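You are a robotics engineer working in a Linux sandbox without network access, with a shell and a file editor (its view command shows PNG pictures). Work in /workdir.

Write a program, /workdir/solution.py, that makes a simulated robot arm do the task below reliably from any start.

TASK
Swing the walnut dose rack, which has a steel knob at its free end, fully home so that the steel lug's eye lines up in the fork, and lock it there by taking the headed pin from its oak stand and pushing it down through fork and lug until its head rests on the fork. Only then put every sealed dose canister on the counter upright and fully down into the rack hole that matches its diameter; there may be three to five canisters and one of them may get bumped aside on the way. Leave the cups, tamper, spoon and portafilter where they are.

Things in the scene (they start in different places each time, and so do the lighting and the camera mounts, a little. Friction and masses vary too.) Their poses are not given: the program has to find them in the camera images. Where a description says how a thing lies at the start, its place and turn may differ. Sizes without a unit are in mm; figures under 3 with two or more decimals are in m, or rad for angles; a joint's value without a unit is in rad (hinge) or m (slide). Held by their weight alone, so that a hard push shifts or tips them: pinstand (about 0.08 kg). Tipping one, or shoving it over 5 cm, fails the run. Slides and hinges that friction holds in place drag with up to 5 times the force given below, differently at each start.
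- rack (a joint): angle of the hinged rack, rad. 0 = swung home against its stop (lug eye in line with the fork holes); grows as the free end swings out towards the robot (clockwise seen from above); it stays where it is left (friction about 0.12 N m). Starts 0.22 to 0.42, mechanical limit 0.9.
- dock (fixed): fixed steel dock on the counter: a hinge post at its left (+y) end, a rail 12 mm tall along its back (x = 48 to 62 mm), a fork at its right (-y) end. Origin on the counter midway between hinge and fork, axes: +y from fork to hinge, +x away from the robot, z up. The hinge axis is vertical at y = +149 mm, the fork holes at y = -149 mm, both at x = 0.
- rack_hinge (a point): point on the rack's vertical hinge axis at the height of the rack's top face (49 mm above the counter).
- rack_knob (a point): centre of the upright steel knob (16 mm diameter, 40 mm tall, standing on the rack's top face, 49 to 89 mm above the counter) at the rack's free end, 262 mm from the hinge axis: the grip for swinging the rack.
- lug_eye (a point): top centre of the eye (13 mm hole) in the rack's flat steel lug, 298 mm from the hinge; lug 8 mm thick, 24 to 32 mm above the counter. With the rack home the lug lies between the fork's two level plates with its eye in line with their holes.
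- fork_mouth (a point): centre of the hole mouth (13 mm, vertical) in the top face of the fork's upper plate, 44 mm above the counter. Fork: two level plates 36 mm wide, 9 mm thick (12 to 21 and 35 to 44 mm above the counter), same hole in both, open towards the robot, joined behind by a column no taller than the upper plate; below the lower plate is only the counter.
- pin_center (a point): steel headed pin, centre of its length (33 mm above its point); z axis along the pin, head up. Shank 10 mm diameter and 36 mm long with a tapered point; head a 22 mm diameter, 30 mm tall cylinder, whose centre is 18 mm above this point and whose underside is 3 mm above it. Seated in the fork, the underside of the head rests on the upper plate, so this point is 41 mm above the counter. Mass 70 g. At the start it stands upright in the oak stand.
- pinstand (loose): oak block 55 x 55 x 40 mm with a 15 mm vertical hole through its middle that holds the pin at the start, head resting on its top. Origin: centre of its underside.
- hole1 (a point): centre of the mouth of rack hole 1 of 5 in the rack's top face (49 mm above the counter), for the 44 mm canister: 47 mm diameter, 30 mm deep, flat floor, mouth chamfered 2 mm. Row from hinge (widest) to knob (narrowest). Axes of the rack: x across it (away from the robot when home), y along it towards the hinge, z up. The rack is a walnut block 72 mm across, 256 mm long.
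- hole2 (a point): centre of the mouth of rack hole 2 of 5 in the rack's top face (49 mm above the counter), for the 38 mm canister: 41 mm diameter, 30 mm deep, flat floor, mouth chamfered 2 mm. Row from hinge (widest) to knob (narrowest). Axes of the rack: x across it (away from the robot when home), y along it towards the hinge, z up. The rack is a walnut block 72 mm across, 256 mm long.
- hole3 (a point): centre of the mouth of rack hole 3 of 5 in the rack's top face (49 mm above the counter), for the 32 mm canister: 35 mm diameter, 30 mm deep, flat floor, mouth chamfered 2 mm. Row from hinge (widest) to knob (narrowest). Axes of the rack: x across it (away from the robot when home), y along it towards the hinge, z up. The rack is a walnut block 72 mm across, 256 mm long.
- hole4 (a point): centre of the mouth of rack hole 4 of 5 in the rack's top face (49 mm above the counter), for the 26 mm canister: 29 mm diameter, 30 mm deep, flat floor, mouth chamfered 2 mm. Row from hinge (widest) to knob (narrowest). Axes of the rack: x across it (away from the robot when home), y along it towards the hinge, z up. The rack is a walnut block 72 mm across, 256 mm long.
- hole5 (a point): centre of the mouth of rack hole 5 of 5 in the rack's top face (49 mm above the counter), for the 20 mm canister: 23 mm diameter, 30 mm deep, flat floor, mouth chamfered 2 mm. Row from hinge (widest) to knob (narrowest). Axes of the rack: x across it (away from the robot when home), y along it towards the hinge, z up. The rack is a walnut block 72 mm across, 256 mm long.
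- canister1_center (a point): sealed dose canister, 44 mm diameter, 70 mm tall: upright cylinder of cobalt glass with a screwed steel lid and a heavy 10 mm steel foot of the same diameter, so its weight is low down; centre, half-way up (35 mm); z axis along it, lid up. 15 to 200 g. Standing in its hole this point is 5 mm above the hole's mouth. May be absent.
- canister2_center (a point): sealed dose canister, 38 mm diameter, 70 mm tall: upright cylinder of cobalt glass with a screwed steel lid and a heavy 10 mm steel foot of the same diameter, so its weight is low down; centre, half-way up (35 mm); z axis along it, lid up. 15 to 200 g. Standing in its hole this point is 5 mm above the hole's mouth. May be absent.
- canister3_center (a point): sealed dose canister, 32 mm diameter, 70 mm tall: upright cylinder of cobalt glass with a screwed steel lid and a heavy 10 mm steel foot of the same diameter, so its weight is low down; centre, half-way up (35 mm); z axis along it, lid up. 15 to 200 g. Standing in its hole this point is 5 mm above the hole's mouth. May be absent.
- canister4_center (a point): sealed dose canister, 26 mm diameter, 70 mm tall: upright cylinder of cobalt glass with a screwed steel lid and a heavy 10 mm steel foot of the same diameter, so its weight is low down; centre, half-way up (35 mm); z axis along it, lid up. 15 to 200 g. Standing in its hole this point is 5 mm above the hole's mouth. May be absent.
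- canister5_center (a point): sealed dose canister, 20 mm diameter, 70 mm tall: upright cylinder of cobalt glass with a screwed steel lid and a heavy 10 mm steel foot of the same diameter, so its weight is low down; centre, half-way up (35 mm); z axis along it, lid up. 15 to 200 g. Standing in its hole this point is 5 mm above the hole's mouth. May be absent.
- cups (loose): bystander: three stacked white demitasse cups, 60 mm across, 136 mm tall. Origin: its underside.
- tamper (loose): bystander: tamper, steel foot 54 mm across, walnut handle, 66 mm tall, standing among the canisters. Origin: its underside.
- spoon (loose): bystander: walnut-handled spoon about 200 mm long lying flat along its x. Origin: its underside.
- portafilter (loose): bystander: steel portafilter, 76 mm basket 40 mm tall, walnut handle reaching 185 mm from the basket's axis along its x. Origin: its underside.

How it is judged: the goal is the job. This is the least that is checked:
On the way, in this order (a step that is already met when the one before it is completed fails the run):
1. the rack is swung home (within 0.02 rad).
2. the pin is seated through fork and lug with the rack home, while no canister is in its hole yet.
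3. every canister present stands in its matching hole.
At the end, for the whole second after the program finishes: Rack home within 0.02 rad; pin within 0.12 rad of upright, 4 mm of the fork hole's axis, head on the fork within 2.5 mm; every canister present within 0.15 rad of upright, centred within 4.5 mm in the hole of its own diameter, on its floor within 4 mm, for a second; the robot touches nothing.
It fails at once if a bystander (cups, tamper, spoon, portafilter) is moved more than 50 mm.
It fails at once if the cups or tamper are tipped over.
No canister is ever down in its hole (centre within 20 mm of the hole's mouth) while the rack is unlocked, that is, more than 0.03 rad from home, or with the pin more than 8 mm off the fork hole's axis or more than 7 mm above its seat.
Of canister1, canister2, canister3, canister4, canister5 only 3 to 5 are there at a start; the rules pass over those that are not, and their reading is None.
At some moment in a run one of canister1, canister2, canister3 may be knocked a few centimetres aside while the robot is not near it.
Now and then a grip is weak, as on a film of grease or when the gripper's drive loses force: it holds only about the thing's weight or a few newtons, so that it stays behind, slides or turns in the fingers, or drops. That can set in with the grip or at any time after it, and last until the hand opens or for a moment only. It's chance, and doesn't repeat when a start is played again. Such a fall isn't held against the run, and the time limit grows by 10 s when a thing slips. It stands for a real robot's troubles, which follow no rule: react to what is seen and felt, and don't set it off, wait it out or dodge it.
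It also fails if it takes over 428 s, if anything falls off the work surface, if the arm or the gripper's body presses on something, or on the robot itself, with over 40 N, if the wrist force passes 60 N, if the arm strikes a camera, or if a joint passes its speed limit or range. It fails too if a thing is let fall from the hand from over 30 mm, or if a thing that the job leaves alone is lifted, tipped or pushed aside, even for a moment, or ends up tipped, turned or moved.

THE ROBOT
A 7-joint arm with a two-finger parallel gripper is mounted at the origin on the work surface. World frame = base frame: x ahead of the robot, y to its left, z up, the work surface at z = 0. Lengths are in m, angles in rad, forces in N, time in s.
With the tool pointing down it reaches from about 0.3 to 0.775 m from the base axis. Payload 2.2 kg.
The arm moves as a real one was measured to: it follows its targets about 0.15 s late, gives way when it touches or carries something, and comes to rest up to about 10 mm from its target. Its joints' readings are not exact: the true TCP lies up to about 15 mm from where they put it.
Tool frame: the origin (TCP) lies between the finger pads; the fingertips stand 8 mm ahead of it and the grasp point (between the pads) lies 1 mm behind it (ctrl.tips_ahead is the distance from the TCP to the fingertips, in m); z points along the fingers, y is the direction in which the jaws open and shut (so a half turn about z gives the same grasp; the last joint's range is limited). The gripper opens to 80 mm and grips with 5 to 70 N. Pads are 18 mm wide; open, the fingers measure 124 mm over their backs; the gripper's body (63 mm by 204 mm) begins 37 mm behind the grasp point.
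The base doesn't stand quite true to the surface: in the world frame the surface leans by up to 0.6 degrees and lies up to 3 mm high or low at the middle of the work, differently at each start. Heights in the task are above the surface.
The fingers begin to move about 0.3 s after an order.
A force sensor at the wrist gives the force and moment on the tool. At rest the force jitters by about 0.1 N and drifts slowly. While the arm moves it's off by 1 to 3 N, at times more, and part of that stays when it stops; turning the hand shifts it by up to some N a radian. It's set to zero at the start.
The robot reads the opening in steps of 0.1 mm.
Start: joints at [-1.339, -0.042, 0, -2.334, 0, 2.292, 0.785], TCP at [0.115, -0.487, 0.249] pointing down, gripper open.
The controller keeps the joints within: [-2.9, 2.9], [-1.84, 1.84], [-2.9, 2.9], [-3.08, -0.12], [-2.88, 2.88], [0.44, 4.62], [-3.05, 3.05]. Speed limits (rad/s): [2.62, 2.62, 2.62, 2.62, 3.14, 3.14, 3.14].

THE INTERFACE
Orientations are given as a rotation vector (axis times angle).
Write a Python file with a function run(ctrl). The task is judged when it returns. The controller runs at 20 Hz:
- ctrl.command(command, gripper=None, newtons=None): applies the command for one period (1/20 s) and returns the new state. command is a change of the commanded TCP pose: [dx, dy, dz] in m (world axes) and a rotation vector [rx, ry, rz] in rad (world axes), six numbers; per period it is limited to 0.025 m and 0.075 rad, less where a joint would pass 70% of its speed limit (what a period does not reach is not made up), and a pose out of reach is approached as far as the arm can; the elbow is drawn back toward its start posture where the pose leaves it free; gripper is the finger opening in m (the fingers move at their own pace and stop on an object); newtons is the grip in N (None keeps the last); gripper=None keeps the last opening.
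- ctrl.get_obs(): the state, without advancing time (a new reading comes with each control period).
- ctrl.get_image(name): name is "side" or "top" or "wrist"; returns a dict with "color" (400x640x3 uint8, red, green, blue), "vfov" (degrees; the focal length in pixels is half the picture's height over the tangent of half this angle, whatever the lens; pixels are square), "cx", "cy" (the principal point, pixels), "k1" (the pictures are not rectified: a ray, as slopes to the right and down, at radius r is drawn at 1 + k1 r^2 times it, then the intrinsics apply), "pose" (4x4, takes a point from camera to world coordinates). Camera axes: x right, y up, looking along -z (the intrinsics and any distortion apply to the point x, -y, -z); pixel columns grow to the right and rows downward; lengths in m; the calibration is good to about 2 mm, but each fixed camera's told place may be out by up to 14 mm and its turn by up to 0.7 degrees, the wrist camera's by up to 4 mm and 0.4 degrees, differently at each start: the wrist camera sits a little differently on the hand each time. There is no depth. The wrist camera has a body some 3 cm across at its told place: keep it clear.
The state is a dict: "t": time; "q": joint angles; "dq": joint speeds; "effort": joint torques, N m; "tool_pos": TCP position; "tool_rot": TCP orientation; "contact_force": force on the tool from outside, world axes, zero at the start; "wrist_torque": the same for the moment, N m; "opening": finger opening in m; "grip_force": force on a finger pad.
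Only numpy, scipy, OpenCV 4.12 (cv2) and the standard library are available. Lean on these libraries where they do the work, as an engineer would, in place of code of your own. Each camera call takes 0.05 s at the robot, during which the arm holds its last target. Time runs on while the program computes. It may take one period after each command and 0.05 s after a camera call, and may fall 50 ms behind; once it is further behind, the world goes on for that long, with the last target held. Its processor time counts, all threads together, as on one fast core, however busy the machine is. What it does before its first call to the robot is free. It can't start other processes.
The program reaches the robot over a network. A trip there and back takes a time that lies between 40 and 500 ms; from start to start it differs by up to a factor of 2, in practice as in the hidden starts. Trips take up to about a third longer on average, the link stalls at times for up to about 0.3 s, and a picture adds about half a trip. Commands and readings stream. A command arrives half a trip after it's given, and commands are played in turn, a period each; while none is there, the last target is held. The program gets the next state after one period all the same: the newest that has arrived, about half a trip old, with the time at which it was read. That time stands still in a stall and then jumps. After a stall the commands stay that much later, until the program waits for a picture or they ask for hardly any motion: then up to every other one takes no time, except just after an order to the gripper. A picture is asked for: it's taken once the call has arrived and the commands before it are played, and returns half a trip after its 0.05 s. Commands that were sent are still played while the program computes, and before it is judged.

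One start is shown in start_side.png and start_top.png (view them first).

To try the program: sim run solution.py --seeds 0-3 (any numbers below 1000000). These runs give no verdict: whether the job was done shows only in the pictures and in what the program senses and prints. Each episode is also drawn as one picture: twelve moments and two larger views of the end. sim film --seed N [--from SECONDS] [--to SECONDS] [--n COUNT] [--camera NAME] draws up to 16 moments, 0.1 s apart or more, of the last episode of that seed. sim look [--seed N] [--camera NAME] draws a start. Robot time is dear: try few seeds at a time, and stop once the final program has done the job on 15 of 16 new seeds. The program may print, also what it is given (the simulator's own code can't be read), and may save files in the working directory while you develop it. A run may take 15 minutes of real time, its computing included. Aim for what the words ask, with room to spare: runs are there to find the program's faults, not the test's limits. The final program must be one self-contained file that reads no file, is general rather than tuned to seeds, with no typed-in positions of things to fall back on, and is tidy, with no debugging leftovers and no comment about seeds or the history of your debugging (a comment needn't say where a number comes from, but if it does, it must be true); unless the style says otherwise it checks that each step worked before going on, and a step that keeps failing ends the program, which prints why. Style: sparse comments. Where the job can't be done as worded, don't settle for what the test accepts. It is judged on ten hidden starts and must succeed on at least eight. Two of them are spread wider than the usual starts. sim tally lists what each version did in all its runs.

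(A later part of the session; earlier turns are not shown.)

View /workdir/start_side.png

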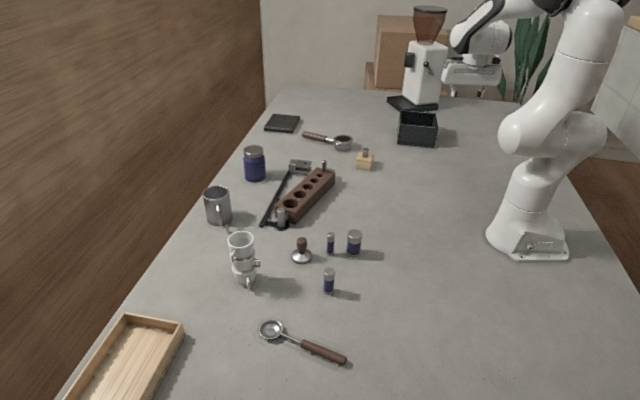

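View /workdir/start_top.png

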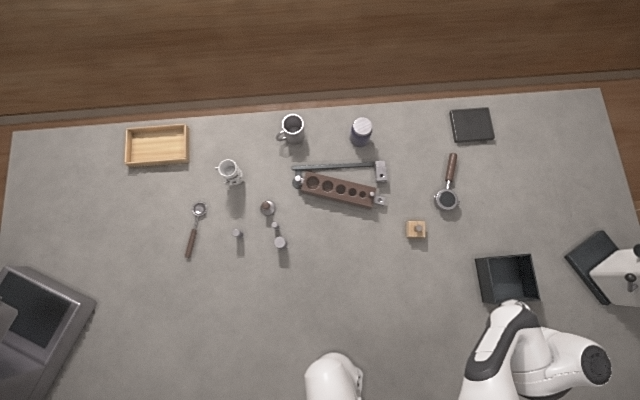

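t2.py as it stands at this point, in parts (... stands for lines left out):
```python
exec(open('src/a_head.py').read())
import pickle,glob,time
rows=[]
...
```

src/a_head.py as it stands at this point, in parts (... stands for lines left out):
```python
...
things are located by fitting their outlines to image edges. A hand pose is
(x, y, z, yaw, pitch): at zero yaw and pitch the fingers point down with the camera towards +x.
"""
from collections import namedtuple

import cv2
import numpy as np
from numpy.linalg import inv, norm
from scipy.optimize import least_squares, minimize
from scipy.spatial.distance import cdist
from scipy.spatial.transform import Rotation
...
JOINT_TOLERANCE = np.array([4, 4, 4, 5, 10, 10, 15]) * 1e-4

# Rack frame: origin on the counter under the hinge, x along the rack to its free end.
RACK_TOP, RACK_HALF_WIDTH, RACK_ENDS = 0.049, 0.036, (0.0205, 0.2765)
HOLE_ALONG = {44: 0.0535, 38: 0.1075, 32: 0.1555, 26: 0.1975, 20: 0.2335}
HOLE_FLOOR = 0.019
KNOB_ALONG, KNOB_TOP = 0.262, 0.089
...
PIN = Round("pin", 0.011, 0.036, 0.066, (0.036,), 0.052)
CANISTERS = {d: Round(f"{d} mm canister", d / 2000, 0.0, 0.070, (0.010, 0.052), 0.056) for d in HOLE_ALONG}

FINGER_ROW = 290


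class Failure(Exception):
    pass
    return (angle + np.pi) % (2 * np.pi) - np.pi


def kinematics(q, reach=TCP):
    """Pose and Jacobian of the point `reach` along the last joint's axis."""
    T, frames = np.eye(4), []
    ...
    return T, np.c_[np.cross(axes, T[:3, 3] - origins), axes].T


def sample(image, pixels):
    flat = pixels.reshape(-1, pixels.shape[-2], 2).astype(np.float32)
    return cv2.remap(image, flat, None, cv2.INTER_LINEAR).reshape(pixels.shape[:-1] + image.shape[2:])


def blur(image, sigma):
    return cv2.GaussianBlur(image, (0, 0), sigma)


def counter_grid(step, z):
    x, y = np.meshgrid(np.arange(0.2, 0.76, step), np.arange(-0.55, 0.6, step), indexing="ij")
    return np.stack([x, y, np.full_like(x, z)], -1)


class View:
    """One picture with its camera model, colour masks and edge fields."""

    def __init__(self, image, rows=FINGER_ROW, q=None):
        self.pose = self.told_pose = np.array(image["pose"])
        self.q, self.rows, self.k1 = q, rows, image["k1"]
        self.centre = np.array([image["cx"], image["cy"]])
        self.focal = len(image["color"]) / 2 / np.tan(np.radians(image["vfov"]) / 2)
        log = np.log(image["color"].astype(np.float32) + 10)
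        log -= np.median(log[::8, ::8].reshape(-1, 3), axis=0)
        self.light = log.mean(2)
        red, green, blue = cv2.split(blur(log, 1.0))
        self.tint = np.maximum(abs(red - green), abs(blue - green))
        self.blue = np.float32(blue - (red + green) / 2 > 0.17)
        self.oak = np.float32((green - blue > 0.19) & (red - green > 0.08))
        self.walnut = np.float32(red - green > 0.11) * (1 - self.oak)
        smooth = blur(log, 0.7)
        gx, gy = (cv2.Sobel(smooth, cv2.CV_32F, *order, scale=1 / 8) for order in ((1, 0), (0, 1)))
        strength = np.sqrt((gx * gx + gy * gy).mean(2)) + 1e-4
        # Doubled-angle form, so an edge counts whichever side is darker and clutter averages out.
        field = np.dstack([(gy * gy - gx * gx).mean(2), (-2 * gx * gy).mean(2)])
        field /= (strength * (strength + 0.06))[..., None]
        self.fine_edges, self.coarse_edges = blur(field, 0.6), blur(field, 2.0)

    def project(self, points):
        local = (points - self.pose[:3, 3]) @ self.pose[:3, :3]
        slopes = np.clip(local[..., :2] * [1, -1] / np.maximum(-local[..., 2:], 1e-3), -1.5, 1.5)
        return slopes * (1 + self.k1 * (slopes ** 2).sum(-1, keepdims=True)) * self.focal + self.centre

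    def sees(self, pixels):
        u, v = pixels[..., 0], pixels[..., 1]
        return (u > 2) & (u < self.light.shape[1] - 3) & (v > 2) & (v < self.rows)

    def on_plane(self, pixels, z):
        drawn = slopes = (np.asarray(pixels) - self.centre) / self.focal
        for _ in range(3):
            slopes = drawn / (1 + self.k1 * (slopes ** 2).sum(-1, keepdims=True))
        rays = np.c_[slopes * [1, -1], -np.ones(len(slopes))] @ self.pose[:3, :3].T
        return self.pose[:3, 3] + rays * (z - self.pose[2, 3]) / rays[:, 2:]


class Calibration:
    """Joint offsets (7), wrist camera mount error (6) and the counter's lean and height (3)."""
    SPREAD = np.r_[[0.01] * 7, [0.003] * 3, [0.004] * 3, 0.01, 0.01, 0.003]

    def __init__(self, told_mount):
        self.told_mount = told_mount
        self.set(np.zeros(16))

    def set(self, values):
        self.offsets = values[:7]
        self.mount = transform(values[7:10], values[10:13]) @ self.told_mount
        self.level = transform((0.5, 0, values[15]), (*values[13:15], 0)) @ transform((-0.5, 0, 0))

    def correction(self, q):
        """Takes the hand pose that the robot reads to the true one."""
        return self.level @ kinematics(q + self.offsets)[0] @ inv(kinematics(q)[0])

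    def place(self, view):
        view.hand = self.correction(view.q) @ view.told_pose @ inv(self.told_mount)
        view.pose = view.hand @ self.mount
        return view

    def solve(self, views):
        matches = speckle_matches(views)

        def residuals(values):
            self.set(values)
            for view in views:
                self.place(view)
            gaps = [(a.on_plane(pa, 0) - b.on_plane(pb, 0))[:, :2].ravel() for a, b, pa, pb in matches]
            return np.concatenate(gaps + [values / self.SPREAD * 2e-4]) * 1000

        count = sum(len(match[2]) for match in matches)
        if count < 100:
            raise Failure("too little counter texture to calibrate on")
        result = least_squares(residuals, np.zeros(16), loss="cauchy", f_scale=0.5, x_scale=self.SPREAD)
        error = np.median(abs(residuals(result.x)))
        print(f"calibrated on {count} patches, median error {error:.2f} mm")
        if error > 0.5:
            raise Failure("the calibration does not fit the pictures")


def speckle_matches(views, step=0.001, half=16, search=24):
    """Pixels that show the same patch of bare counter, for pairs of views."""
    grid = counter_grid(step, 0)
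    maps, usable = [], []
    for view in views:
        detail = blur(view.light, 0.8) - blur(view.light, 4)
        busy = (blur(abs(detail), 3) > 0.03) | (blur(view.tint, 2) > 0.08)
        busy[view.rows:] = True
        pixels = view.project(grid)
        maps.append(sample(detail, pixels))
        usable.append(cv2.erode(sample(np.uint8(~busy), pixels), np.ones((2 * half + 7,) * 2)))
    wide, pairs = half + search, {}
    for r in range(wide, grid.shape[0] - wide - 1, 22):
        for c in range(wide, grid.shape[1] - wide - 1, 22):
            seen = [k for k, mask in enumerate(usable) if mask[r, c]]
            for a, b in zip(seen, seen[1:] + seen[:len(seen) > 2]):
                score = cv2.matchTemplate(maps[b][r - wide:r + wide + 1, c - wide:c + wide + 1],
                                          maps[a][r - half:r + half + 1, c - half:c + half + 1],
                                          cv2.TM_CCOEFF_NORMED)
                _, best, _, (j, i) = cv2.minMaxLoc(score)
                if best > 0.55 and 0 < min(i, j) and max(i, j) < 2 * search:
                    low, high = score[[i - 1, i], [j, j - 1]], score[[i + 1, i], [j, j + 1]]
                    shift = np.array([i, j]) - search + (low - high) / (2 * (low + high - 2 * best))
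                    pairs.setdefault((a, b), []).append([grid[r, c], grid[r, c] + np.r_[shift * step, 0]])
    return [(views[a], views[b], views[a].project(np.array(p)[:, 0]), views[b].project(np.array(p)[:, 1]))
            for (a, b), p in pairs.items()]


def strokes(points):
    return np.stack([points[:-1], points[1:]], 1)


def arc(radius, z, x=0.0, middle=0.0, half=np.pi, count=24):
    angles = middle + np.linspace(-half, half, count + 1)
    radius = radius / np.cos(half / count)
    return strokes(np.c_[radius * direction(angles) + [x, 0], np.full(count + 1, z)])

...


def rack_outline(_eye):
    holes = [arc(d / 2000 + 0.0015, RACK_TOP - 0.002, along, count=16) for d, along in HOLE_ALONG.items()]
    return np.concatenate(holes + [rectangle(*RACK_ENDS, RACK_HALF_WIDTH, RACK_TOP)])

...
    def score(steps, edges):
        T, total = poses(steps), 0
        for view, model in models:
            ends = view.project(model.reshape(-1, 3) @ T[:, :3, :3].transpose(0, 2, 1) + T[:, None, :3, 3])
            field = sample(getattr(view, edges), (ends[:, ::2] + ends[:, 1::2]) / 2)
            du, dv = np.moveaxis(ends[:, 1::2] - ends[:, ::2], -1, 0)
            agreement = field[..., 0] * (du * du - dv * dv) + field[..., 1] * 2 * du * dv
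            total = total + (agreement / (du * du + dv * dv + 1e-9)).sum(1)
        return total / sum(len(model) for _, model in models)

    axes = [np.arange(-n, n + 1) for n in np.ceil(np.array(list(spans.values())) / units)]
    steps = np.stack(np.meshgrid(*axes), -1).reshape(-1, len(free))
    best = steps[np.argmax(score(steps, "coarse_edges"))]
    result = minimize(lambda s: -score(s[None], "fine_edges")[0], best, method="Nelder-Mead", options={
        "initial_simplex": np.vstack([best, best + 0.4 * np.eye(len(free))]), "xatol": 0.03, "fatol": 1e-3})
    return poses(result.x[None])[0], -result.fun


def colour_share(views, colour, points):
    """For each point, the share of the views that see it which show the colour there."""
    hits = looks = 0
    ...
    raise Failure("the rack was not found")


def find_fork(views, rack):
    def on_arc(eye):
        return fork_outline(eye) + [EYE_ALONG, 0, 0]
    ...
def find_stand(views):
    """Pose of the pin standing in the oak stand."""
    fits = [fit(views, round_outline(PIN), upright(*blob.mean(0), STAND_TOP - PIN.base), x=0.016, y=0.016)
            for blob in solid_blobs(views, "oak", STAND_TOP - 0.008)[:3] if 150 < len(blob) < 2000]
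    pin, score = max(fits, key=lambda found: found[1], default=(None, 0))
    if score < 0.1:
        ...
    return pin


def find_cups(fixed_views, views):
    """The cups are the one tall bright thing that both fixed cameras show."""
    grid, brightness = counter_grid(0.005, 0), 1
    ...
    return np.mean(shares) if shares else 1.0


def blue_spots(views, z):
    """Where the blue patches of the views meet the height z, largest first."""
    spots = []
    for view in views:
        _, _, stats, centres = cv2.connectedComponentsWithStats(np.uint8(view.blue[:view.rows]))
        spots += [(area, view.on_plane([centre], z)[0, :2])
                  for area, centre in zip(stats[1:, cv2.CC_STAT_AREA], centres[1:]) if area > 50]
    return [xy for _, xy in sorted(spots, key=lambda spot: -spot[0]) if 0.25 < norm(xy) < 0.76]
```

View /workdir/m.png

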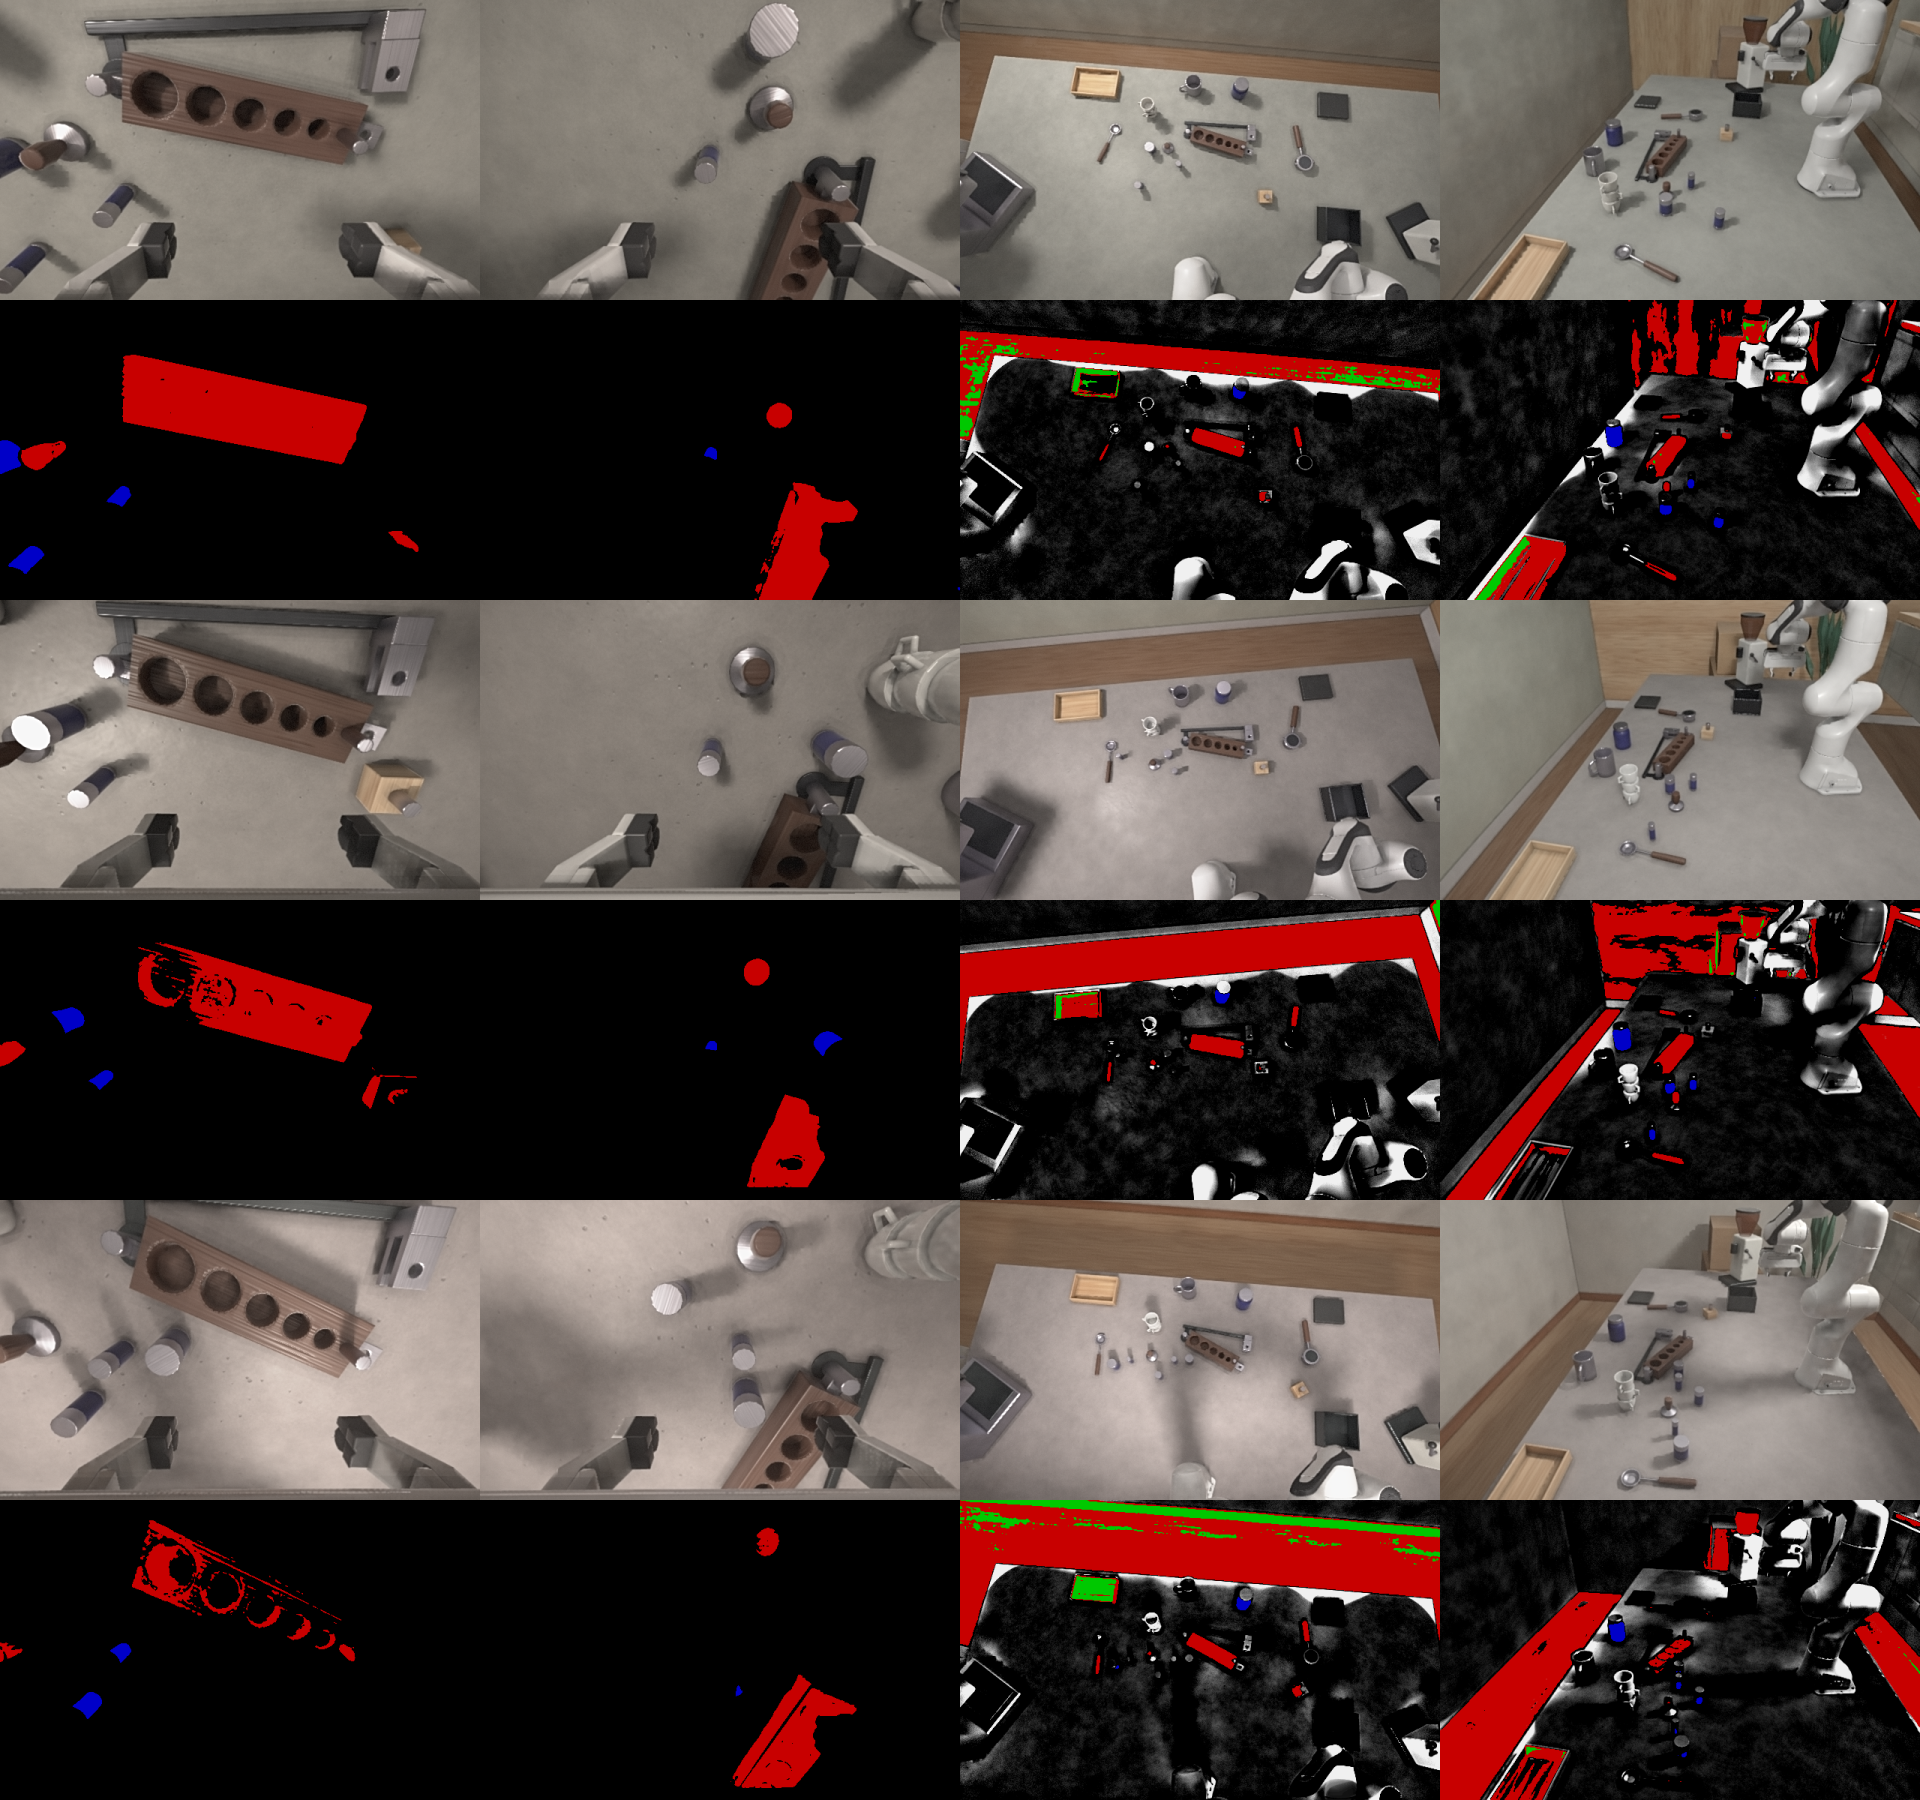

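```bash
cd /workdir; python3 - <<'E'
s=open('src/a_head.py').read()
def between(a,b,new):
    global s
    i=s.index(a);j=s.index(b,i);s=s[:i]+new+s[j:]
s=s.replace("(0.0205, 0.2765)","(0.020, 0.276)").replace("{44: 0.0535, 38: 0.1075, 32: 0.1555, 26: 0.1975, 20: 0.2335}","{44: 0.053, 38: 0.107, 32: 0.155, 26: 0.197, 20: 0.233}")
s=s.replace("RACK_TOP - 0.002, along","RACK_TOP - 0.0005, along")
between("def kinematics","def sample",'''def joint_frames(q):
    T, frames = np.eye(4), []
    for (a, d, sa), c, s in zip(LINKS, np.cos(q), np.sin(q)):
        ca = 1 - abs(sa)
        T = T @ [[c, -s, 0, a], [s * ca, c * ca, -sa, -sa * d], [s * sa, c * sa, ca, ca * d], [0, 0, 0, 1]]
        frames.append(T)
    return np.array(frames)


def forward(q):
    return joint_frames(q - [0, 0, 0, 0, 0, 0, np.pi / 4])[-1] @ transform((0, 0, TCP))


def jacobian(q, reach):
    """Jacobian of the point `reach` along the last joint's axis."""
    frames = joint_frames(q)
    axes, origins = frames[:, :3, 2], frames[:, :3, 3]
    return np.c_[np.cross(axes, origins[-1] + reach * axes[-1] - origins), axes].T


''')
between("def sample","def strokes",'''def sample(image, pixels):
    return cv2.remap(image, np.float32(pixels), None, cv2.INTER_LINEAR)


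def blur(image, sigma):
    return cv2.GaussianBlur(image, (0, 0), sigma)


def warp_points(matrix, points):
    points = np.asarray(points, float)
    warped = cv2.perspectiveTransform(points.reshape(1, -1, points.shape[-1]), matrix)
    return warped.reshape(*points.shape[:-1], 2)


def map_to_counter(cells, step):
    return np.asarray(cells) * step + MAP_CORNER


class View:
    """One undistorted picture with its camera model, colour masks and edge fields."""

    def __init__(self, image, rows=FINGER_ROW, q=None):
        self.pose, self.rows, self.q = np.array(image["pose"]), rows, q
        focal = len(image["color"]) / 2 / np.tan(np.radians(image["vfov"]) / 2)
        intrinsics = np.array([[focal, 0, image["cx"]], [0, focal, image["cy"]], [0, 0, 1]])
        self.lens = intrinsics * [1, -1, -1]
        log = np.log(cv2.undistort(image["color"], intrinsics, np.array([image["k1"], 0, 0, 0])) + np.float32(10))
        log -= np.median(log[::8, ::8].reshape(-1, 3), axis=0)
        channels = cv2.split(blur(log, 0.6))
        self.light = sum(channels) / 3
        red, blue = blur(channels[0] - channels[1], 1.0), blur(channels[2] - channels[1], 1.0)
        self.blue = np.uint8((blue - red / 2 > 0.07) & (blue > 0.06))
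        self.wood = np.uint8((red > 0.035) & (red - blue > 0.075))
        # Doubled-angle form, so an edge counts whichever side is darker and clutter averages out.
        field, energy = 0, 1e-8
        for channel in channels:
            gx, gy = (cv2.Sobel(channel, cv2.CV_32F, *order, scale=1 / 14) for order in ((1, 0), (0, 1)))
            field, energy = field + cv2.merge([gy * gy - gx * gx, -2 * gx * gy]), energy + gx * gx + gy * gy
        field /= (energy + 0.06 * np.sqrt(energy))[..., None]
        self.fine_edges, self.coarse_edges = blur(field, 0.6), blur(field, 2.0)

    def matrix(self):
        return self.lens @ inv(self.pose)[:3]

    def project(self, points):
        return warp_points(self.matrix(), points)

    def sees(self, pixels):
        u, v = pixels[..., 0], pixels[..., 1]
        return (u > 3) & (u < self.light.shape[1] - 4) & (v > 3) & (v < self.rows)

    def homography(self, z):
        return self.matrix() @ [[1, 0, 0], [0, 1, 0], [0, 0, z], [0, 0, 1]]

    def on_plane(self, pixels, z):
        return warp_points(inv(self.homography(z)), pixels)

    def overhead(self, image, z, step):
        """`image` redrawn as a map of the plane at height z; columns run along x."""
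        cells = [[step, 0, MAP_CORNER[0]], [0, step, MAP_CORNER[1]], [0, 0, 1]]
        return cv2.warpPerspective(image[:self.rows], self.homography(z) @ cells, np.int32(MAP_SIZE / step).tolist(),
                                   flags=cv2.INTER_LINEAR | cv2.WARP_INVERSE_MAP)


class Calibration:
    """Joint offsets (7), wrist camera mount error (6) and the counter's lean and height (3)."""
    SPREAD = np.r_[[0.01] * 7, [0.003] * 3, [0.004] * 3, 0.01, 0.01, 0.003]

    def __init__(self, told_mount):
        self.told_mount = told_mount
        self.set(np.zeros(16))

    def set(self, values):
        self.offsets = values[:7]
        self.mount = transform(values[7:10], values[10:13]) @ self.told_mount
        self.level = transform((0.5, 0, values[15]), (*values[13:15], 0)) @ transform((-0.5, 0, 0))

    def hand(self, q):
        return self.level @ forward(q + self.offsets)

    def place(self, view):
        view.pose = self.hand(view.q) @ self.mount
        return view

    def solve(self, views):
        matches = speckle_matches(views)

        def residuals(values):
            self.set(values)
            to_counter = {view: inv(self.place(view).homography(0)) for view in views}
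            gaps = [warp_points(to_counter[a], pa) - warp_points(to_counter[b], pb) for a, b, pa, pb in matches]
            return np.r_[np.concatenate(gaps).ravel(), values / self.SPREAD * 2e-4] * 1000

        count = sum(len(match[2]) for match in matches)
        if count < 100:
            raise Failure("too little counter texture to calibrate on")
        values = np.zeros(16)
        for loss in ("linear", "soft_l1"):
            values = least_squares(residuals, values, loss=loss, f_scale=0.2, x_scale=self.SPREAD, ftol=1e-4).x
        error = np.median(abs(residuals(values)))
        print(f"calibrated on {count} patches, median error {error:.2f} mm")
        if error > 0.5:
            raise Failure("the calibration does not fit the pictures")


def speckle_matches(views, step=0.001, half=16, search=24):
    """Pixels that show the same patch of bare counter, for pairs of views."""
    maps, usable = [], []
    for view in views:
        detail = blur(view.light, 0.5) - blur(view.light, 4)
        bare = np.uint8(blur(abs(detail), 3) < 0.03) & (1 - (view.wood | view.blue))
        maps.append(view.overhead(np.uint8(np.clip(detail * 1200 + 128, 0, 255)), 0, step))
        usable.append(cv2.erode(view.overhead(bare, 0, step), np.ones((2 * half + 7,) * 2)))
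    wide, pairs = half + search, {}
    for r in range(wide, maps[0].shape[0] - wide - 1, 22):
        for c in range(wide, maps[0].shape[1] - wide - 1, 22):
            seen = [k for k, mask in enumerate(usable) if mask[r, c]]
            for a, b in zip(seen, seen[1:] + seen[:len(seen) > 2]):
                score = cv2.matchTemplate(maps[b][r - wide:r + wide + 1, c - wide:c + wide + 1],
                                          maps[a][r - half:r + half + 1, c - half:c + half + 1],
                                          cv2.TM_CCOEFF_NORMED)
                _, best, _, (j, i) = cv2.minMaxLoc(score)
                if best > 0.6 and 0 < min(i, j) and max(i, j) < 2 * search:
                    low, high = score[[i, i - 1], [j - 1, j]], score[[i, i + 1], [j + 1, j]]
                    shift = np.array([j, i]) - search + (low - high) / (2 * (low + high - 2 * best) - 1e-6)
                    pairs.setdefault((views[a], views[b]), []).append([[c, r], [c, r] + shift])
    points = {pair: map_to_counter(cells, step) for pair, cells in pairs.items()}
    return [(a, b, warp_points(a.homography(0), xy[:, 0]), warp_points(b.homography(0), xy[:, 1]))
            for (a, b), xy in points.items()]


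''')
s=s.replace("FINGER_ROW = 290\n","FINGER_ROW = 290\nMAP_CORNER, MAP_SIZE = np.array([0.2, -0.55]), np.array([0.56, 1.15])\n")
s=s.replace('''            ends = view.project(model.reshape(-1, 3) @ T[:, :3, :3].transpose(0, 2, 1) + T[:, None, :3, 3])
            field = sample(getattr(view, edges), (ends[:, ::2] + ends[:, 1::2]) / 2)
            du, dv = np.moveaxis(ends[:, 1::2] - ends[:, ::2], -1, 0)
''','''            M = np.float32(view.matrix() @ T)
            u, v, w = np.moveaxis(M[..., :3] @ np.float32(model.reshape(-1, 3).T) + M[..., 3:], 1, 0)
            u, v = u / w, v / w
            du, dv = u[:, 1::2] - u[:, ::2], v[:, 1::2] - v[:, ::2]
            field = cv2.remap(getattr(view, edges), u[:, ::2] + du / 2, v[:, ::2] + dv / 2, cv2.INTER_LINEAR)
''').replace('''best = steps[np.argmax(score(steps, "coarse_edges"))]''','''batches = np.array_split(steps, len(steps) // 200 + 1)
    best = steps[np.argmax(np.concatenate([score(batch, "coarse_edges") for batch in batches]))]''')
between("def colour_share","def find_fork",'''def solid(views, colour, z, step):
    """Map of where the plane at height z shows the colour from all sides."""
    hits = sum(view.overhead(getattr(view, colour), z, step) for view in views)
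    looks = sum(view.overhead(np.ones_like(view.blue), z, step) for view in views)
    return np.uint8((hits > 0.7 * looks) & (looks >= 2))


def wooden_things(views, z, step=0.002):
    """Point sets of the wooden things that reach height z, largest first."""
    count, labels = cv2.connectedComponents(cv2.morphologyEx(solid(views, "wood", z, step), cv2.MORPH_OPEN, np.ones((3, 3))))
    return sorted((map_to_counter(np.argwhere(labels.T == k), step) for k in range(1, count)), key=len, reverse=True)


def find_rack(views):
    for blob in wooden_things(views, RACK_TOP)[:1]:
        centre, (a, b), degrees = cv2.minAreaRect(np.float32(blob))
        angle = np.radians(degrees) + (np.pi / 2 if a < b else 0)
        angle += np.pi if np.sin(angle) > 0 else 0
        guess = upright(*(centre - np.mean(RACK_ENDS) * direction(angle)), 0, angle)
        rack, score = fit(views, rack_outline, guess, x=0.02, y=0.01, yaw=0.05)
        if score > 0.25:
            return rack
    raise Failure("the rack was not found")


''')
s=s.replace('solid_blobs(views, "oak", STAND_TOP - 0.008)[:3] if 150 < len(blob) < 2000','wooden_things(views, STAND_TOP - 0.008) if 300 < len(blob) < 2000')
between("def find_cups","def blue_spots",'''def find_cups(top, views, step=0.002):
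    """Rings of the rim's size in the top view are tried against the wrist views."""
    picture = top.overhead(np.uint8(np.clip(top.light * 150 + 128, 0, 255)), CUPS_TOP, step)
    rings = cv2.HoughCircles(picture, cv2.HOUGH_GRADIENT, 1, 20, param1=60, param2=8, minRadius=11, maxRadius=17)
    fits = [fit(views, lambda eye: arc(0.029, CUPS_TOP), upright(*map_to_counter(ring[:2], step)), x=0.03, y=0.03)
            for ring in ([] if rings is None else rings[0, :10])]
    rim, score = max(fits, key=lambda found: found[1], default=(None, 0))
    if score < 0.15:
        raise Failure("the cups were not found")
    return rim[:2, 3]


def glass_share(views, thing, pose):
    """How much of the canister's glass band looks blue if it is at `pose`."""
    shares = []
    for view in views:
        eye = apply(inv(pose), view.pose[:3, 3])
        around = thing.radius * direction(heading(eye) + np.linspace(-0.7, 0.7, 5))
        pixels = view.project(apply(pose, [[[*xy, z] for xy in around] for z in np.linspace(0.018, 0.044, 4)]))
        if view.sees(pixels).all() and norm(eye[:2]) > thing.radius + 0.2 * abs(eye[2]):
            shares.append(sample(view.blue, pixels).mean())
    return np.mean(shares) if shares else 0.0


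''')
s=s.replace("view.on_plane([centre], z)[0, :2]","view.on_plane(centre, z)").replace("np.uint8(view.blue[:view.rows])","view.blue[:view.rows]")
open('src/a_head.py','w').write(s)
E
cat > src/b_arm.py <<'E'


class Arm:
    """Calibrated motion with the joints' friction compensated."""

    def __init__(self, ctrl):
        self.ctrl = ctrl
        image = ctrl.get_image("wrist")
        self.obs = ctrl.get_obs()
        self.sent = forward(self.obs["q"])
        self.calibration = Calibration(inv(self.sent) @ image["pose"])
        self.target = np.r_[self.sent[:3, 3], heading(self.sent[:2, 0]), 0.0]
        self.push, self.trim = np.zeros(7), np.zeros(6)
        self.still_for = np.zeros(5)
        self.forces = deque([np.zeros(3)], maxlen=3)
        self.tare = np.zeros(3)

    @property
    def hand(self):
        return self.calibration.hand(self.obs["q"])

    @property
    def force(self):
        return np.mean(self.forces, axis=0) - self.tare

    @property
    def error(self):
        return twist(self.hand, hand_frame(self.target))

    def zero_force(self):
        self.tare = np.mean(self.forces, axis=0)

    def step(self, target=None, learn=True, **gripper):
        target = self.target if target is None else np.array(target, float)
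        self.still_for = (self.still_for + DT) * (abs(target - self.target) < 1e-9)
        self.target = target
        q, error = self.obs["q"], self.error
        J, flange = jacobian(q, TCP), jacobian(q, FLANGE)
        # Lead each joint by as much as its friction holds it back, in the way it has to turn.
        self.push += 0.4 * (np.clip(np.linalg.pinv(J) @ error / JOINT_TOLERANCE, -1, 1) - self.push)
        stiffness = JOINT_STIFFNESS + flange.T @ FLANGE_STIFFNESS @ flange
        lead = J @ np.linalg.solve(stiffness, JOINT_FRICTION * self.push)
        if learn and self.still_for[[0, 1, 3, 4]].min() > 0.9:
            gains = 0.035 * np.array([1, 1, self.still_for[2] > 0.9, 1, 1, 1])
            self.trim += gains * np.clip(error, -TRIM_INPUT, TRIM_INPUT)
        wanted = displaced(forward(q) @ inv(self.hand) @ hand_frame(target), lead + self.trim)
        command = twist(self.sent, wanted)
        command /= max(1, norm(command[:3]) / 0.02, norm(command[3:]) / 0.065)
        self.sent = displaced(self.sent, command)
        self.obs = self.ctrl.command(command, **gripper)
        self.forces.append(self.obs["contact_force"])

    def wait(self, seconds, **options):
        for _ in range(round(seconds / DT)):
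            self.step(**options)

    def move(self, *waypoints, speed=0.25, stop=None):
        """Runs through the waypoints with a soft start and end; False if `stop()` ended it."""
        path = np.array([self.target, *waypoints], float)
        legs = np.diff(path, axis=0)
        times = np.r_[0, np.cumsum(np.maximum(norm(legs[:, :3], axis=1) / speed, norm(legs[:, 3:], axis=1) / 1.1))]
        clock = np.minimum(np.arange(0, times[-1] + DT, DT), times[-1])
        ramp = 4 + int(speed * 24)
        points = np.array([np.interp(clock, times, column) for column in path.T]).T
        for point in uniform_filter1d(np.pad(points, ((ramp // 2, ramp // 2), (0, 0)), "edge"), ramp, 0, mode="nearest"):
            self.step(point, learn=not stop or norm(self.force) < 3)
            if stop and stop():
                return False
        self.target = path[-1]
        return True

    def settle(self, tolerance=0.0006, timeout=3.0, stop=None):
        """Waits until the hand rests at its target; False if it does not or `stop()` ends it."""
        calm = 0
        for _ in range(round(timeout / DT)):
            self.step(learn=not stop)
            if stop and stop():
                return False
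            error = self.error
            near = norm(error[:3]) < tolerance and norm(error[3:]) < 12 * tolerance
            calm = calm + 1 if near and abs(self.obs["dq"]).max() < 0.02 else 0
            if calm >= 3:
                return True
        return False

    def relax(self):
        """Takes the hand's present place as the target."""
        self.target = np.r_[self.hand[:3, 3], self.target[3:]]

    def fingers(self, opening, newtons=None):
        self.step(gripper=opening, newtons=newtons, learn=False)
        readings = deque(maxlen=5)
        for k in range(60):
            self.step(learn=False)
            readings.append(self.obs["opening"])
            if k > 18 and np.ptp(readings) < 0.0003:
                break
        return self.obs["opening"]

    def look(self, rows=FINGER_ROW):
        self.settle(0.003)
        image = self.ctrl.get_image("wrist")
        self.step()
        # The joint angles of the moment the picture was taken follow from its told pose.
        q = self.obs["q"]
        drift = twist(forward(q), image["pose"] @ inv(self.calibration.told_mount))
        return self.calibration.place(View(image, rows, q + np.linalg.pinv(jacobian(q, TCP)) @ drift))
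E
sed -i 's/^from collections import namedtuple/from collections import deque, namedtuple/; s/^from scipy.optimize/from scipy.ndimage import uniform_filter1d\nfrom scipy.optimize/; s/^JOINT_TOLERANCE.*/&\nTRIM_INPUT = np.array([0.002] * 3 + [0.015] * 3)/' src/a_head.py
cat > src/sweep.py <<'E'

# Azimuth, radius, height, yaw relative to the azimuth, pitch.
SWEEP = [(-0.75, 0.50, 0.26, -1.3, 0), (-0.50, 0.52, 0.25, -1.3, 0), (-0.25, 0.54, 0.18, -1.3, 0),
         (-0.40, 0.55, 0.26, -0.2, 0), (-0.10, 0.60, 0.23, 0.0, 0.3), (-0.20, 0.54, 0.18, 0.8, 0),
         (-0.25, 0.52, 0.25, 1.6, -0.3), (0.05, 0.55, 0.26, 1.6, 0), (0.30, 0.56, 0.28, 1.6, 0),
         (0.55, 0.54, 0.28, 1.6, 0), (0.85, 0.50, 0.27, 1.6, 0), (0.60, 0.52, 0.27, 2.5, 0),
         (0.25, 0.52, 0.27, 2.6, 0)]
def sweep(arm):
    views = []
    for azimuth, radius, z, yaw, pitch in SWEEP:
        arm.move([*(radius * direction(azimuth)), z, azimuth + yaw, pitch])
        views.append(arm.look())
    return views
E
cat > src/z_probe.py <<'E'
import pickle,time,os
np.set_printoptions(precision=2,suppress=True,linewidth=170)
class Rec:
    def __init__(s,c): s.c=c;s.I=[];s.L=[]
    def get_obs(s): return s.c.get_obs()
    def command(s,*a,**k): o=s.c.command(*a,**k);s.L.append(o);return o
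    def get_image(s,n): im=s.c.get_image(n);s.I.append((n,im,len(s.L)));return im
def run(ctrl):
    ctrl=Rec(ctrl);arm=Arm(ctrl);top=View(ctrl.get_image('top'),400)
    V=sweep(arm);print(arm.obs['t'])
    try:
        arm.calibration.solve(V);arm.wait(.5);print(arm.obs['t'])
        for p in ([.55,-.05,.2,1.57,0],[.45,.1,.2,0,0],[.6,-.1,.2,-1.57,0]):
            arm.move(p);t=arm.obs['t'];ok=arm.settle();print('settle',ok,arm.obs['t']-t,arm.error*1e3,arm.trim*1e3)
            p=np.array(p);E=[]
            arm.move(p-[0,0,.04,0,0],speed=.015,stop=lambda:E.append(np.r_[arm.error*1e3,arm.force]))
            print(np.array(E)[::8]);t=arm.obs['t'];ok=arm.settle();print('settle',ok,arm.obs['t']-t,arm.error*1e3)
    finally: pickle.dump((ctrl.I,ctrl.L),open(f'data/s{time.time():.0f}_{os.getpid()}.pkl','wb'))
E
cat src/a_head.py src/b_arm.py src/sweep.py src/z_probe.py > probe4.py; sim run probe4.py --seeds 6-9
```

```text
seed 6: ran (85.87 s, 0.38 s of it while the program computed)
  peaks (forces smoothed over 0.04 s; joint_speed as a share of its limit): {'wrist_N': 1.25, 'joint_speed': 0.51}
  printed:
    51.0
    calibrated on 1846 patches, median error 0.12 mm
    51.875
    settle False 3.0 [-0.05  1.7  -0.07 -2.58  0.38  3.02] [-0.5  -0.1   2.09 -3.81 -3.62  3.44]
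    [[-0.09  1.15 -0.05 -2.76  0.36  2.1  -0.4  -0.65  0.44]
     [-0.24 -1.7  -4.04  1.98 -0.46 -3.69 -0.41 -0.81 -0.11]
     [ 1.19  1.8  -8.06  3.04 -0.56  2.34 -0.73 -0.79  0.15]
     [ 0.93  1.27 -7.6   1.29  0.4   1.08 -0.42 -0.61 -0.28]
     [ 0.45 -1.89 -7.58  0.48  0.62 -4.5  -0.53 -0.58  0.28]
     [ 0.5   1.72 -7.67  0.81  0.62  1.9  -0.45 -0.78  0.37]
     [ 0.34  1.31 -7.77  0.41  0.44  1.24 -0.52 -0.95  0.03]
     [ 0.06 -1.81 -7.2  -0.31  0.37 -4.23 -0.48 -0.49  0.3 ]]
    settle False 3.0084000000000017 [ 0.05  1.41 -0.43 -0.5   0.57  1.67]
    settle False 2.991599999999991 [ 0.56 -1.27  0.4   1.15 -1.26 -4.92] [ 0.42  0.98  2.06  3.97 -3.1  -0.1 ]
    [[  0.57  -1.34   0.36   1.08  -1.2   -4.97  -0.51   0.27  -0.2 ]
     [ -0.31   2.51  -3.92   0.4   -0.99   3.79  -0.64   0.24   0.45]
     [  0.42   0.32  -8.18   0.26  -0.52   0.02  -0.72   0.36   0.39]
     [  0.35  -1.31  -7.15  -0.07  -1.33  -0.71  -0.96   0.27   0.04]
     [ -0.02   0.58 -10.03  -0.61  -0.56   3.63  -0.44   0.46   0.19]
     [ -0.53   1.9   -9.71  -1.07  -0.55   6.78  -0.76   0.26   0.13]
     [  0.1   -0.34  -9.64  -1.33  -0.68   1.86  -0.63   0.49   0.44]
     [  0.44  -1.53  -9.23  -1.65  -0.66  -0.68  -0.78  -0.     0.22]]
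    settle False 3.0 [-0.01 -0.92  0.01 -0.65  0.52 -1.3 ]
    settle False 3.0 [-0.07 -0.31  0.04 -5.02  0.53 -0.28] [ 0.25  0.06  2.65  1.06 -4.63  1.78]
    [[-0.09 -0.43  0.04 -5.08  0.55 -0.47  0.19  0.24 -0.06]
     [ 0.11  0.62 -4.09  5.37 -1.44 -0.48  0.03 -0.08  0.08]
     [ 1.04 -0.27 -8.62  5.42 -3.89 -0.42  0.26  0.43  0.09]
     [ 1.08  0.22 -8.13 -0.59 -3.08  0.5  -0.24  0.65  0.15]
     [ 0.76 -0.02 -8.14 -2.17 -1.84 -0.01  0.1   0.06  0.49]
     [ 0.45 -0.65 -8.19 -1.88 -0.91 -1.12 -0.16  0.62 -0.05]
     [ 0.39  0.01 -8.22  2.93 -1.27  0.12  0.12  0.31 -0.1 ]
     [ 0.33  0.53 -7.76  0.82 -0.56  1.55 -0.07  0.46  0.04]]
    settle True 2.7416000000000054 [-0.04 -0.04 -0.51 -0.73  0.   -0.38]
seed 7: ran (82.09 s, 1.73 s of it while the program computed)
  peaks (forces smoothed over 0.04 s; joint_speed as a share of its limit): {'wrist_N': 5.11, 'joint_speed': 0.5}
  printed:
    49.1333
    calibrated on 1551 patches, median error 0.11 mm
    51.0417
    settle False 3.0 [ 0.58  0.2  -0.4   0.47  1.6  -1.37] [-0.41  0.79  1.59 -1.94  0.54  3.31]
    [[ 0.49 -0.61 -0.37  0.2   1.5  -2.78 -0.28 -0.79 -0.41]
     [ 0.19 -1.42 -4.35 -1.24  1.1  -3.98 -0.43 -0.11 -0.41]
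     [ 1.2   1.46 -6.35 -1.45 -5.05  1.57 -0.52 -0.74 -0.32]
     [ 0.59 -1.5  -5.9   0.82 -5.02 -0.4  -0.4  -0.65 -0.4 ]
     [ 0.55  1.28 -6.    2.39 -3.4   3.55 -0.33 -0.38 -0.28]
     [ 0.44  0.67 -6.11  0.84 -2.19  0.85 -0.57 -0.28 -0.28]
     [ 0.03 -1.88 -6.24  0.34 -1.1  -3.68 -0.84 -0.27 -0.29]
     [ 0.31  1.77 -5.77  0.87 -0.55  2.83 -0.34 -0.87 -0.3 ]]
    settle True 1.4165999999999954 [-0.13 -0.44 -0.06 -0.81  0.8  -0.72]
    settle False 3.000000000000007 [-0.53  2.61  0.04  0.79 -0.01  3.21] [ 0.59  1.42  1.82  4.12 -3.03 -0.37]
    [[-0.55  2.72  0.04  0.77 -0.03  3.45 -0.19 -0.25 -0.13]
     [ 0.37 -1.48 -4.06  0.71 -0.09 -2.7  -0.23 -0.16 -0.29]
     [-0.36  0.54 -6.13  0.32 -1.33  2.34 -0.68 -0.   -0.31]
     [-0.46  1.94 -5.72 -0.36 -0.63  5.51 -0.59 -0.33 -0.39]
     [ 0.38 -1.36 -5.76 -0.8  -0.43 -1.79 -0.55 -0.08 -0.41]
     [-0.31  1.33 -5.82 -0.89 -0.08  3.75 -0.37 -0.2  -0.35]
     [-0.    0.55 -5.82 -0.81 -0.33  1.52 -0.59 -0.15 -0.16]
     [ 0.36 -1.39 -5.42 -1.13 -0.44 -2.13 -0.66 -0.19 -0.39]]
    settle True 1.9083000000000112 [-0.14 -0.4   0.21 -0.5   0.29 -0.88]
    settle False 3.0 [-0.16 -0.13 -0.02  5.52 -1.08 -2.32] [-0.1   0.62  2.52  1.74 -3.63  1.04]
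    [[-0.16 -0.21  0.    6.29 -1.29 -1.85  0.15 -0.1  -0.28]
     [-0.02  0.27 -3.99  1.06 -0.64  1.63  0.12 -0.25 -0.15]
     [ 1.73 -0.48 -7.17 -3.54 -2.81  1.85 -0.11 -0.27  0.03]
     [ 1.55  0.02 -6.73  0.95 -3.03 -2.09 -0.09 -0.34 -0.13]
     [ 0.85  0.79 -6.81  4.36 -3.2  -4.59 -0.   -0.17 -0.31]
     [ 0.77  0.5  -6.88  1.12 -1.45 -4.1  -0.21 -0.31 -0.23]
     [ 0.35 -0.98 -6.67  0.13 -0.29  0.67  0.02 -0.18  0.13]
     [ 0.37  0.17 -6.41 -1.31  0.14  4.44  0.08 -0.32 -0.25]]
    settle True 2.6000000000000085 [ 0.03  0.03 -0.45 -0.32  0.13  3.24]
seed 8: ran (88.35 s, 0.93 s of it while the program computed)
  peaks (forces smoothed over 0.04 s; joint_speed as a share of its limit): {'wrist_N': 2.71, 'joint_speed': 0.5}
  printed:
    53.7083
    calibrated on 1955 patches, median error 0.13 mm
    54.7917
    settle False 2.9915999999999983 [-0.35  1.68 -0.09 -2.51  2.5   5.27] [-0.7  -0.3   2.13 -4.87 -2.42  1.41]
    [[-0.34  1.61 -0.07 -1.4   2.34  3.56  0.96  0.87  0.14]
     [-0.64 -1.78 -4.16  1.76  1.93 -7.45  1.11  0.97  0.24]
     [ 1.49  1.56 -8.13  0.87 -2.57  3.15  0.9   0.91  0.01]
     [ 1.38  1.7  -7.78 -0.52 -1.8   3.73  0.88  0.87 -0.08]
     [ 0.73 -1.95 -7.65 -1.42 -0.88 -2.71  1.17  1.2   0.53]
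     [ 0.65  0.93 -7.83 -0.72 -0.3   2.31  0.8   1.03 -0.01]
     [ 0.51  1.87 -7.71 -0.23 -0.13  3.84  0.91  0.65 -0.02]
     [ 0.15 -1.79 -7.37 -1.13 -0.12 -2.56  0.71  1.15  0.03]]
    settle False 3.0082999999999984 [ 0.05  0.98 -0.46 -0.38  0.39  1.68]
    settle False 3.0 [ 0.49 -1.24  0.27  1.36 -0.88 -4.5 ] [ 0.44  0.97  2.13  3.75 -3.78  0.06]
    [[ 0.48 -1.25  0.24  1.31 -0.82 -4.42  1.   -0.12 -0.07]
     [-0.31  2.16 -4.04  0.66 -0.64  3.48  0.96 -0.25 -0.17]
     [ 0.17  1.34 -8.2   0.39 -0.08  1.57  1.31 -0.02  0.15]
     [ 0.35 -1.09 -7.16 -0.02 -0.75 -1.87  1.24 -0.1  -0.04]
     [-0.26  1.35 -7.49 -0.7  -0.39  4.63  0.84  0.27  0.48]
     [-0.29  1.46 -7.21 -1.14 -0.36  5.02  0.92 -0.22 -0.14]
     [ 0.43 -1.37 -7.36 -1.46 -0.54 -1.14  1.05 -0.06 -0.02]
     [-0.04  0.47 -6.87 -1.56 -0.14  2.56  1.13 -0.03 -0.34]]
    settle True 2.6499999999999915 [-0.22  0.4  -0.06 -0.45  0.33  1.38]
    settle False 3.008400000000009 [-0.45 -0.32  0.05 -5.18  1.07  0.4 ] [-0.14  0.14  2.57  0.61 -3.94  1.76]
    [[-0.41 -0.29  0.04 -4.96  1.01  0.22  0.25  0.12 -0.09]
     [-0.04  0.58 -4.14  6.5  -1.27 -0.6   0.25  0.06 -0.2 ]
     [ 1.46 -0.45 -8.09  3.4  -4.6  -0.18 -0.01 -0.13  0.12]
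     [ 1.55 -0.05 -7.86 -1.27 -3.67  0.47  0.01  0.01 -0.25]
     [ 1.06 -0.25 -7.98 -2.41 -2.21  0.09  0.04 -0.34  0.4 ]
     [ 0.74 -0.31 -7.87 -0.74 -1.54 -0.83  0.17 -0.04  0.15]
     [ 0.6   0.35 -8.03  4.14 -1.78 -0.35  0.19  0.2   0.22]
     [ 0.35  0.23 -7.43  0.12 -0.64  0.45  0.3   0.38 -0.08]]
    settle True 2.6999999999999886 [ 0.01  0.09 -0.51 -0.02 -0.05 -1.19]
seed 9: ran (85.79 s, 0.72 s of it while the program computed)
  peaks (forces smoothed over 0.04 s; joint_speed as a share of its limit): {'wrist_N': 1.37, 'joint_speed': 0.5}
  printed:
    51.8
    calibrated on 1405 patches, median error 0.13 mm
    52.8
    settle False 3.0082999999999984 [-0.36 -0.1  -0.04 -2.48  1.16  1.06] [-0.59 -0.11  2.12 -4.96 -3.03  2.62]
    [[-0.41 -0.95 -0.01 -2.76  1.1  -0.41 -0.8   0.3  -0.4 ]
     [-0.29 -1.47 -4.17  2.37  0.55 -5.15 -0.99  0.28 -0.02]
     [ 1.59  2.57 -8.01  3.57 -2.04  1.25 -0.94  0.08 -0.24]
     [ 0.88 -0.61 -7.1   1.16 -0.48 -4.03 -0.6  -0.07 -0.  ]
     [ 0.54 -1.21 -7.45  1.09  0.13 -5.14 -0.73  0.06 -0.33]
     [ 0.56  2.35 -7.34  1.39  0.26  1.15 -0.77 -0.04 -0.46]
     [ 0.16 -1.53 -7.54  0.11  0.22  0.01 -0.75  0.43  0.05]
     [ 0.14 -0.79 -7.05 -0.11  0.15  3.24 -0.78  0.13 -0.13]]
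    settle False 3.0082999999999984 [ 0.06  1.53 -0.4   0.43  0.12  0.53]
    settle False 3.0083000000000055 [ 0.41 -1.45  0.38  0.54 -0.58 -4.33] [ 0.15  1.39  1.99  4.34 -2.48  0.88]
    [[ 0.42 -1.52  0.38  0.51 -0.58 -4.44 -0.3   0.06 -0.31]
     [ 0.09 -0.23 -3.9   0.03 -0.34 -1.14 -0.15  0.49 -0.37]
     [ 0.19  2.2  -8.78 -0.01 -1.62  3.98 -0.64 -0.09 -0.13]
     [ 0.56 -0.85 -7.38 -0.41 -2.31  0.02 -0.59  0.53 -0.4 ]
     [ 0.56 -1.36 -7.61 -0.99 -1.8  -0.52 -0.42 -0.02 -0.26]
     [-0.26  1.5  -7.61 -1.75 -0.94  6.11 -0.58  0.14 -0.45]
     [ 0.1   0.16 -7.62 -1.72 -0.83  2.58 -0.49  0.46 -0.4 ]
     [ 0.52 -1.55 -7.23 -1.81 -0.75 -1.55 -0.6  -0.36  0.07]]
    settle True 2.141599999999997 [-0.14 -0.23  0.05 -0.59  0.53 -0.51]
    settle False 3.0 [-0.34 -0.16 -0.01 -3.21  0.79 -1.16] [-0.2   0.23  2.54  0.37 -3.74  1.69]
    [[-0.25  0.11 -0.03 -1.17  0.4  -1.8  -0.44 -0.43 -0.34]
     [-0.03  0.33 -4.13  7.62 -1.42 -0.51 -0.58 -0.36 -0.33]
     [ 1.65 -0.01 -7.81  0.47 -4.39  1.23 -0.59 -0.02 -0.13]
     [ 1.51 -0.13 -7.46 -2.37 -3.46  0.74 -0.4   0.03 -0.15]
     [ 1.05 -0.38 -7.62 -2.52 -2.03  0.3  -0.43 -0.41 -0.13]
     [ 0.89  0.45 -7.73  3.53 -2.38 -0.62 -0.36 -0.22  0.27]
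     [ 0.5  -0.05 -7.73  3.13 -1.46 -1.72 -0.33 -0.22 -0.13]
     [ 0.29  0.03 -7.2  -1.06 -0.52 -0.5  -0.3  -0.16 -0.27]]
    settle True 2.658299999999997 [ 0.07  0.15 -0.5   0.67 -0.12 -1.93]
seed 6 drawn, picture: /workdir/pics/film_10_6.png
seed 7 drawn, picture: /workdir/pics/film_10_7.png
seed 8 drawn, picture: /workdir/pics/film_10_8.png
seed 9 drawn, picture: /workdir/pics/film_10_9.png
4 run
```

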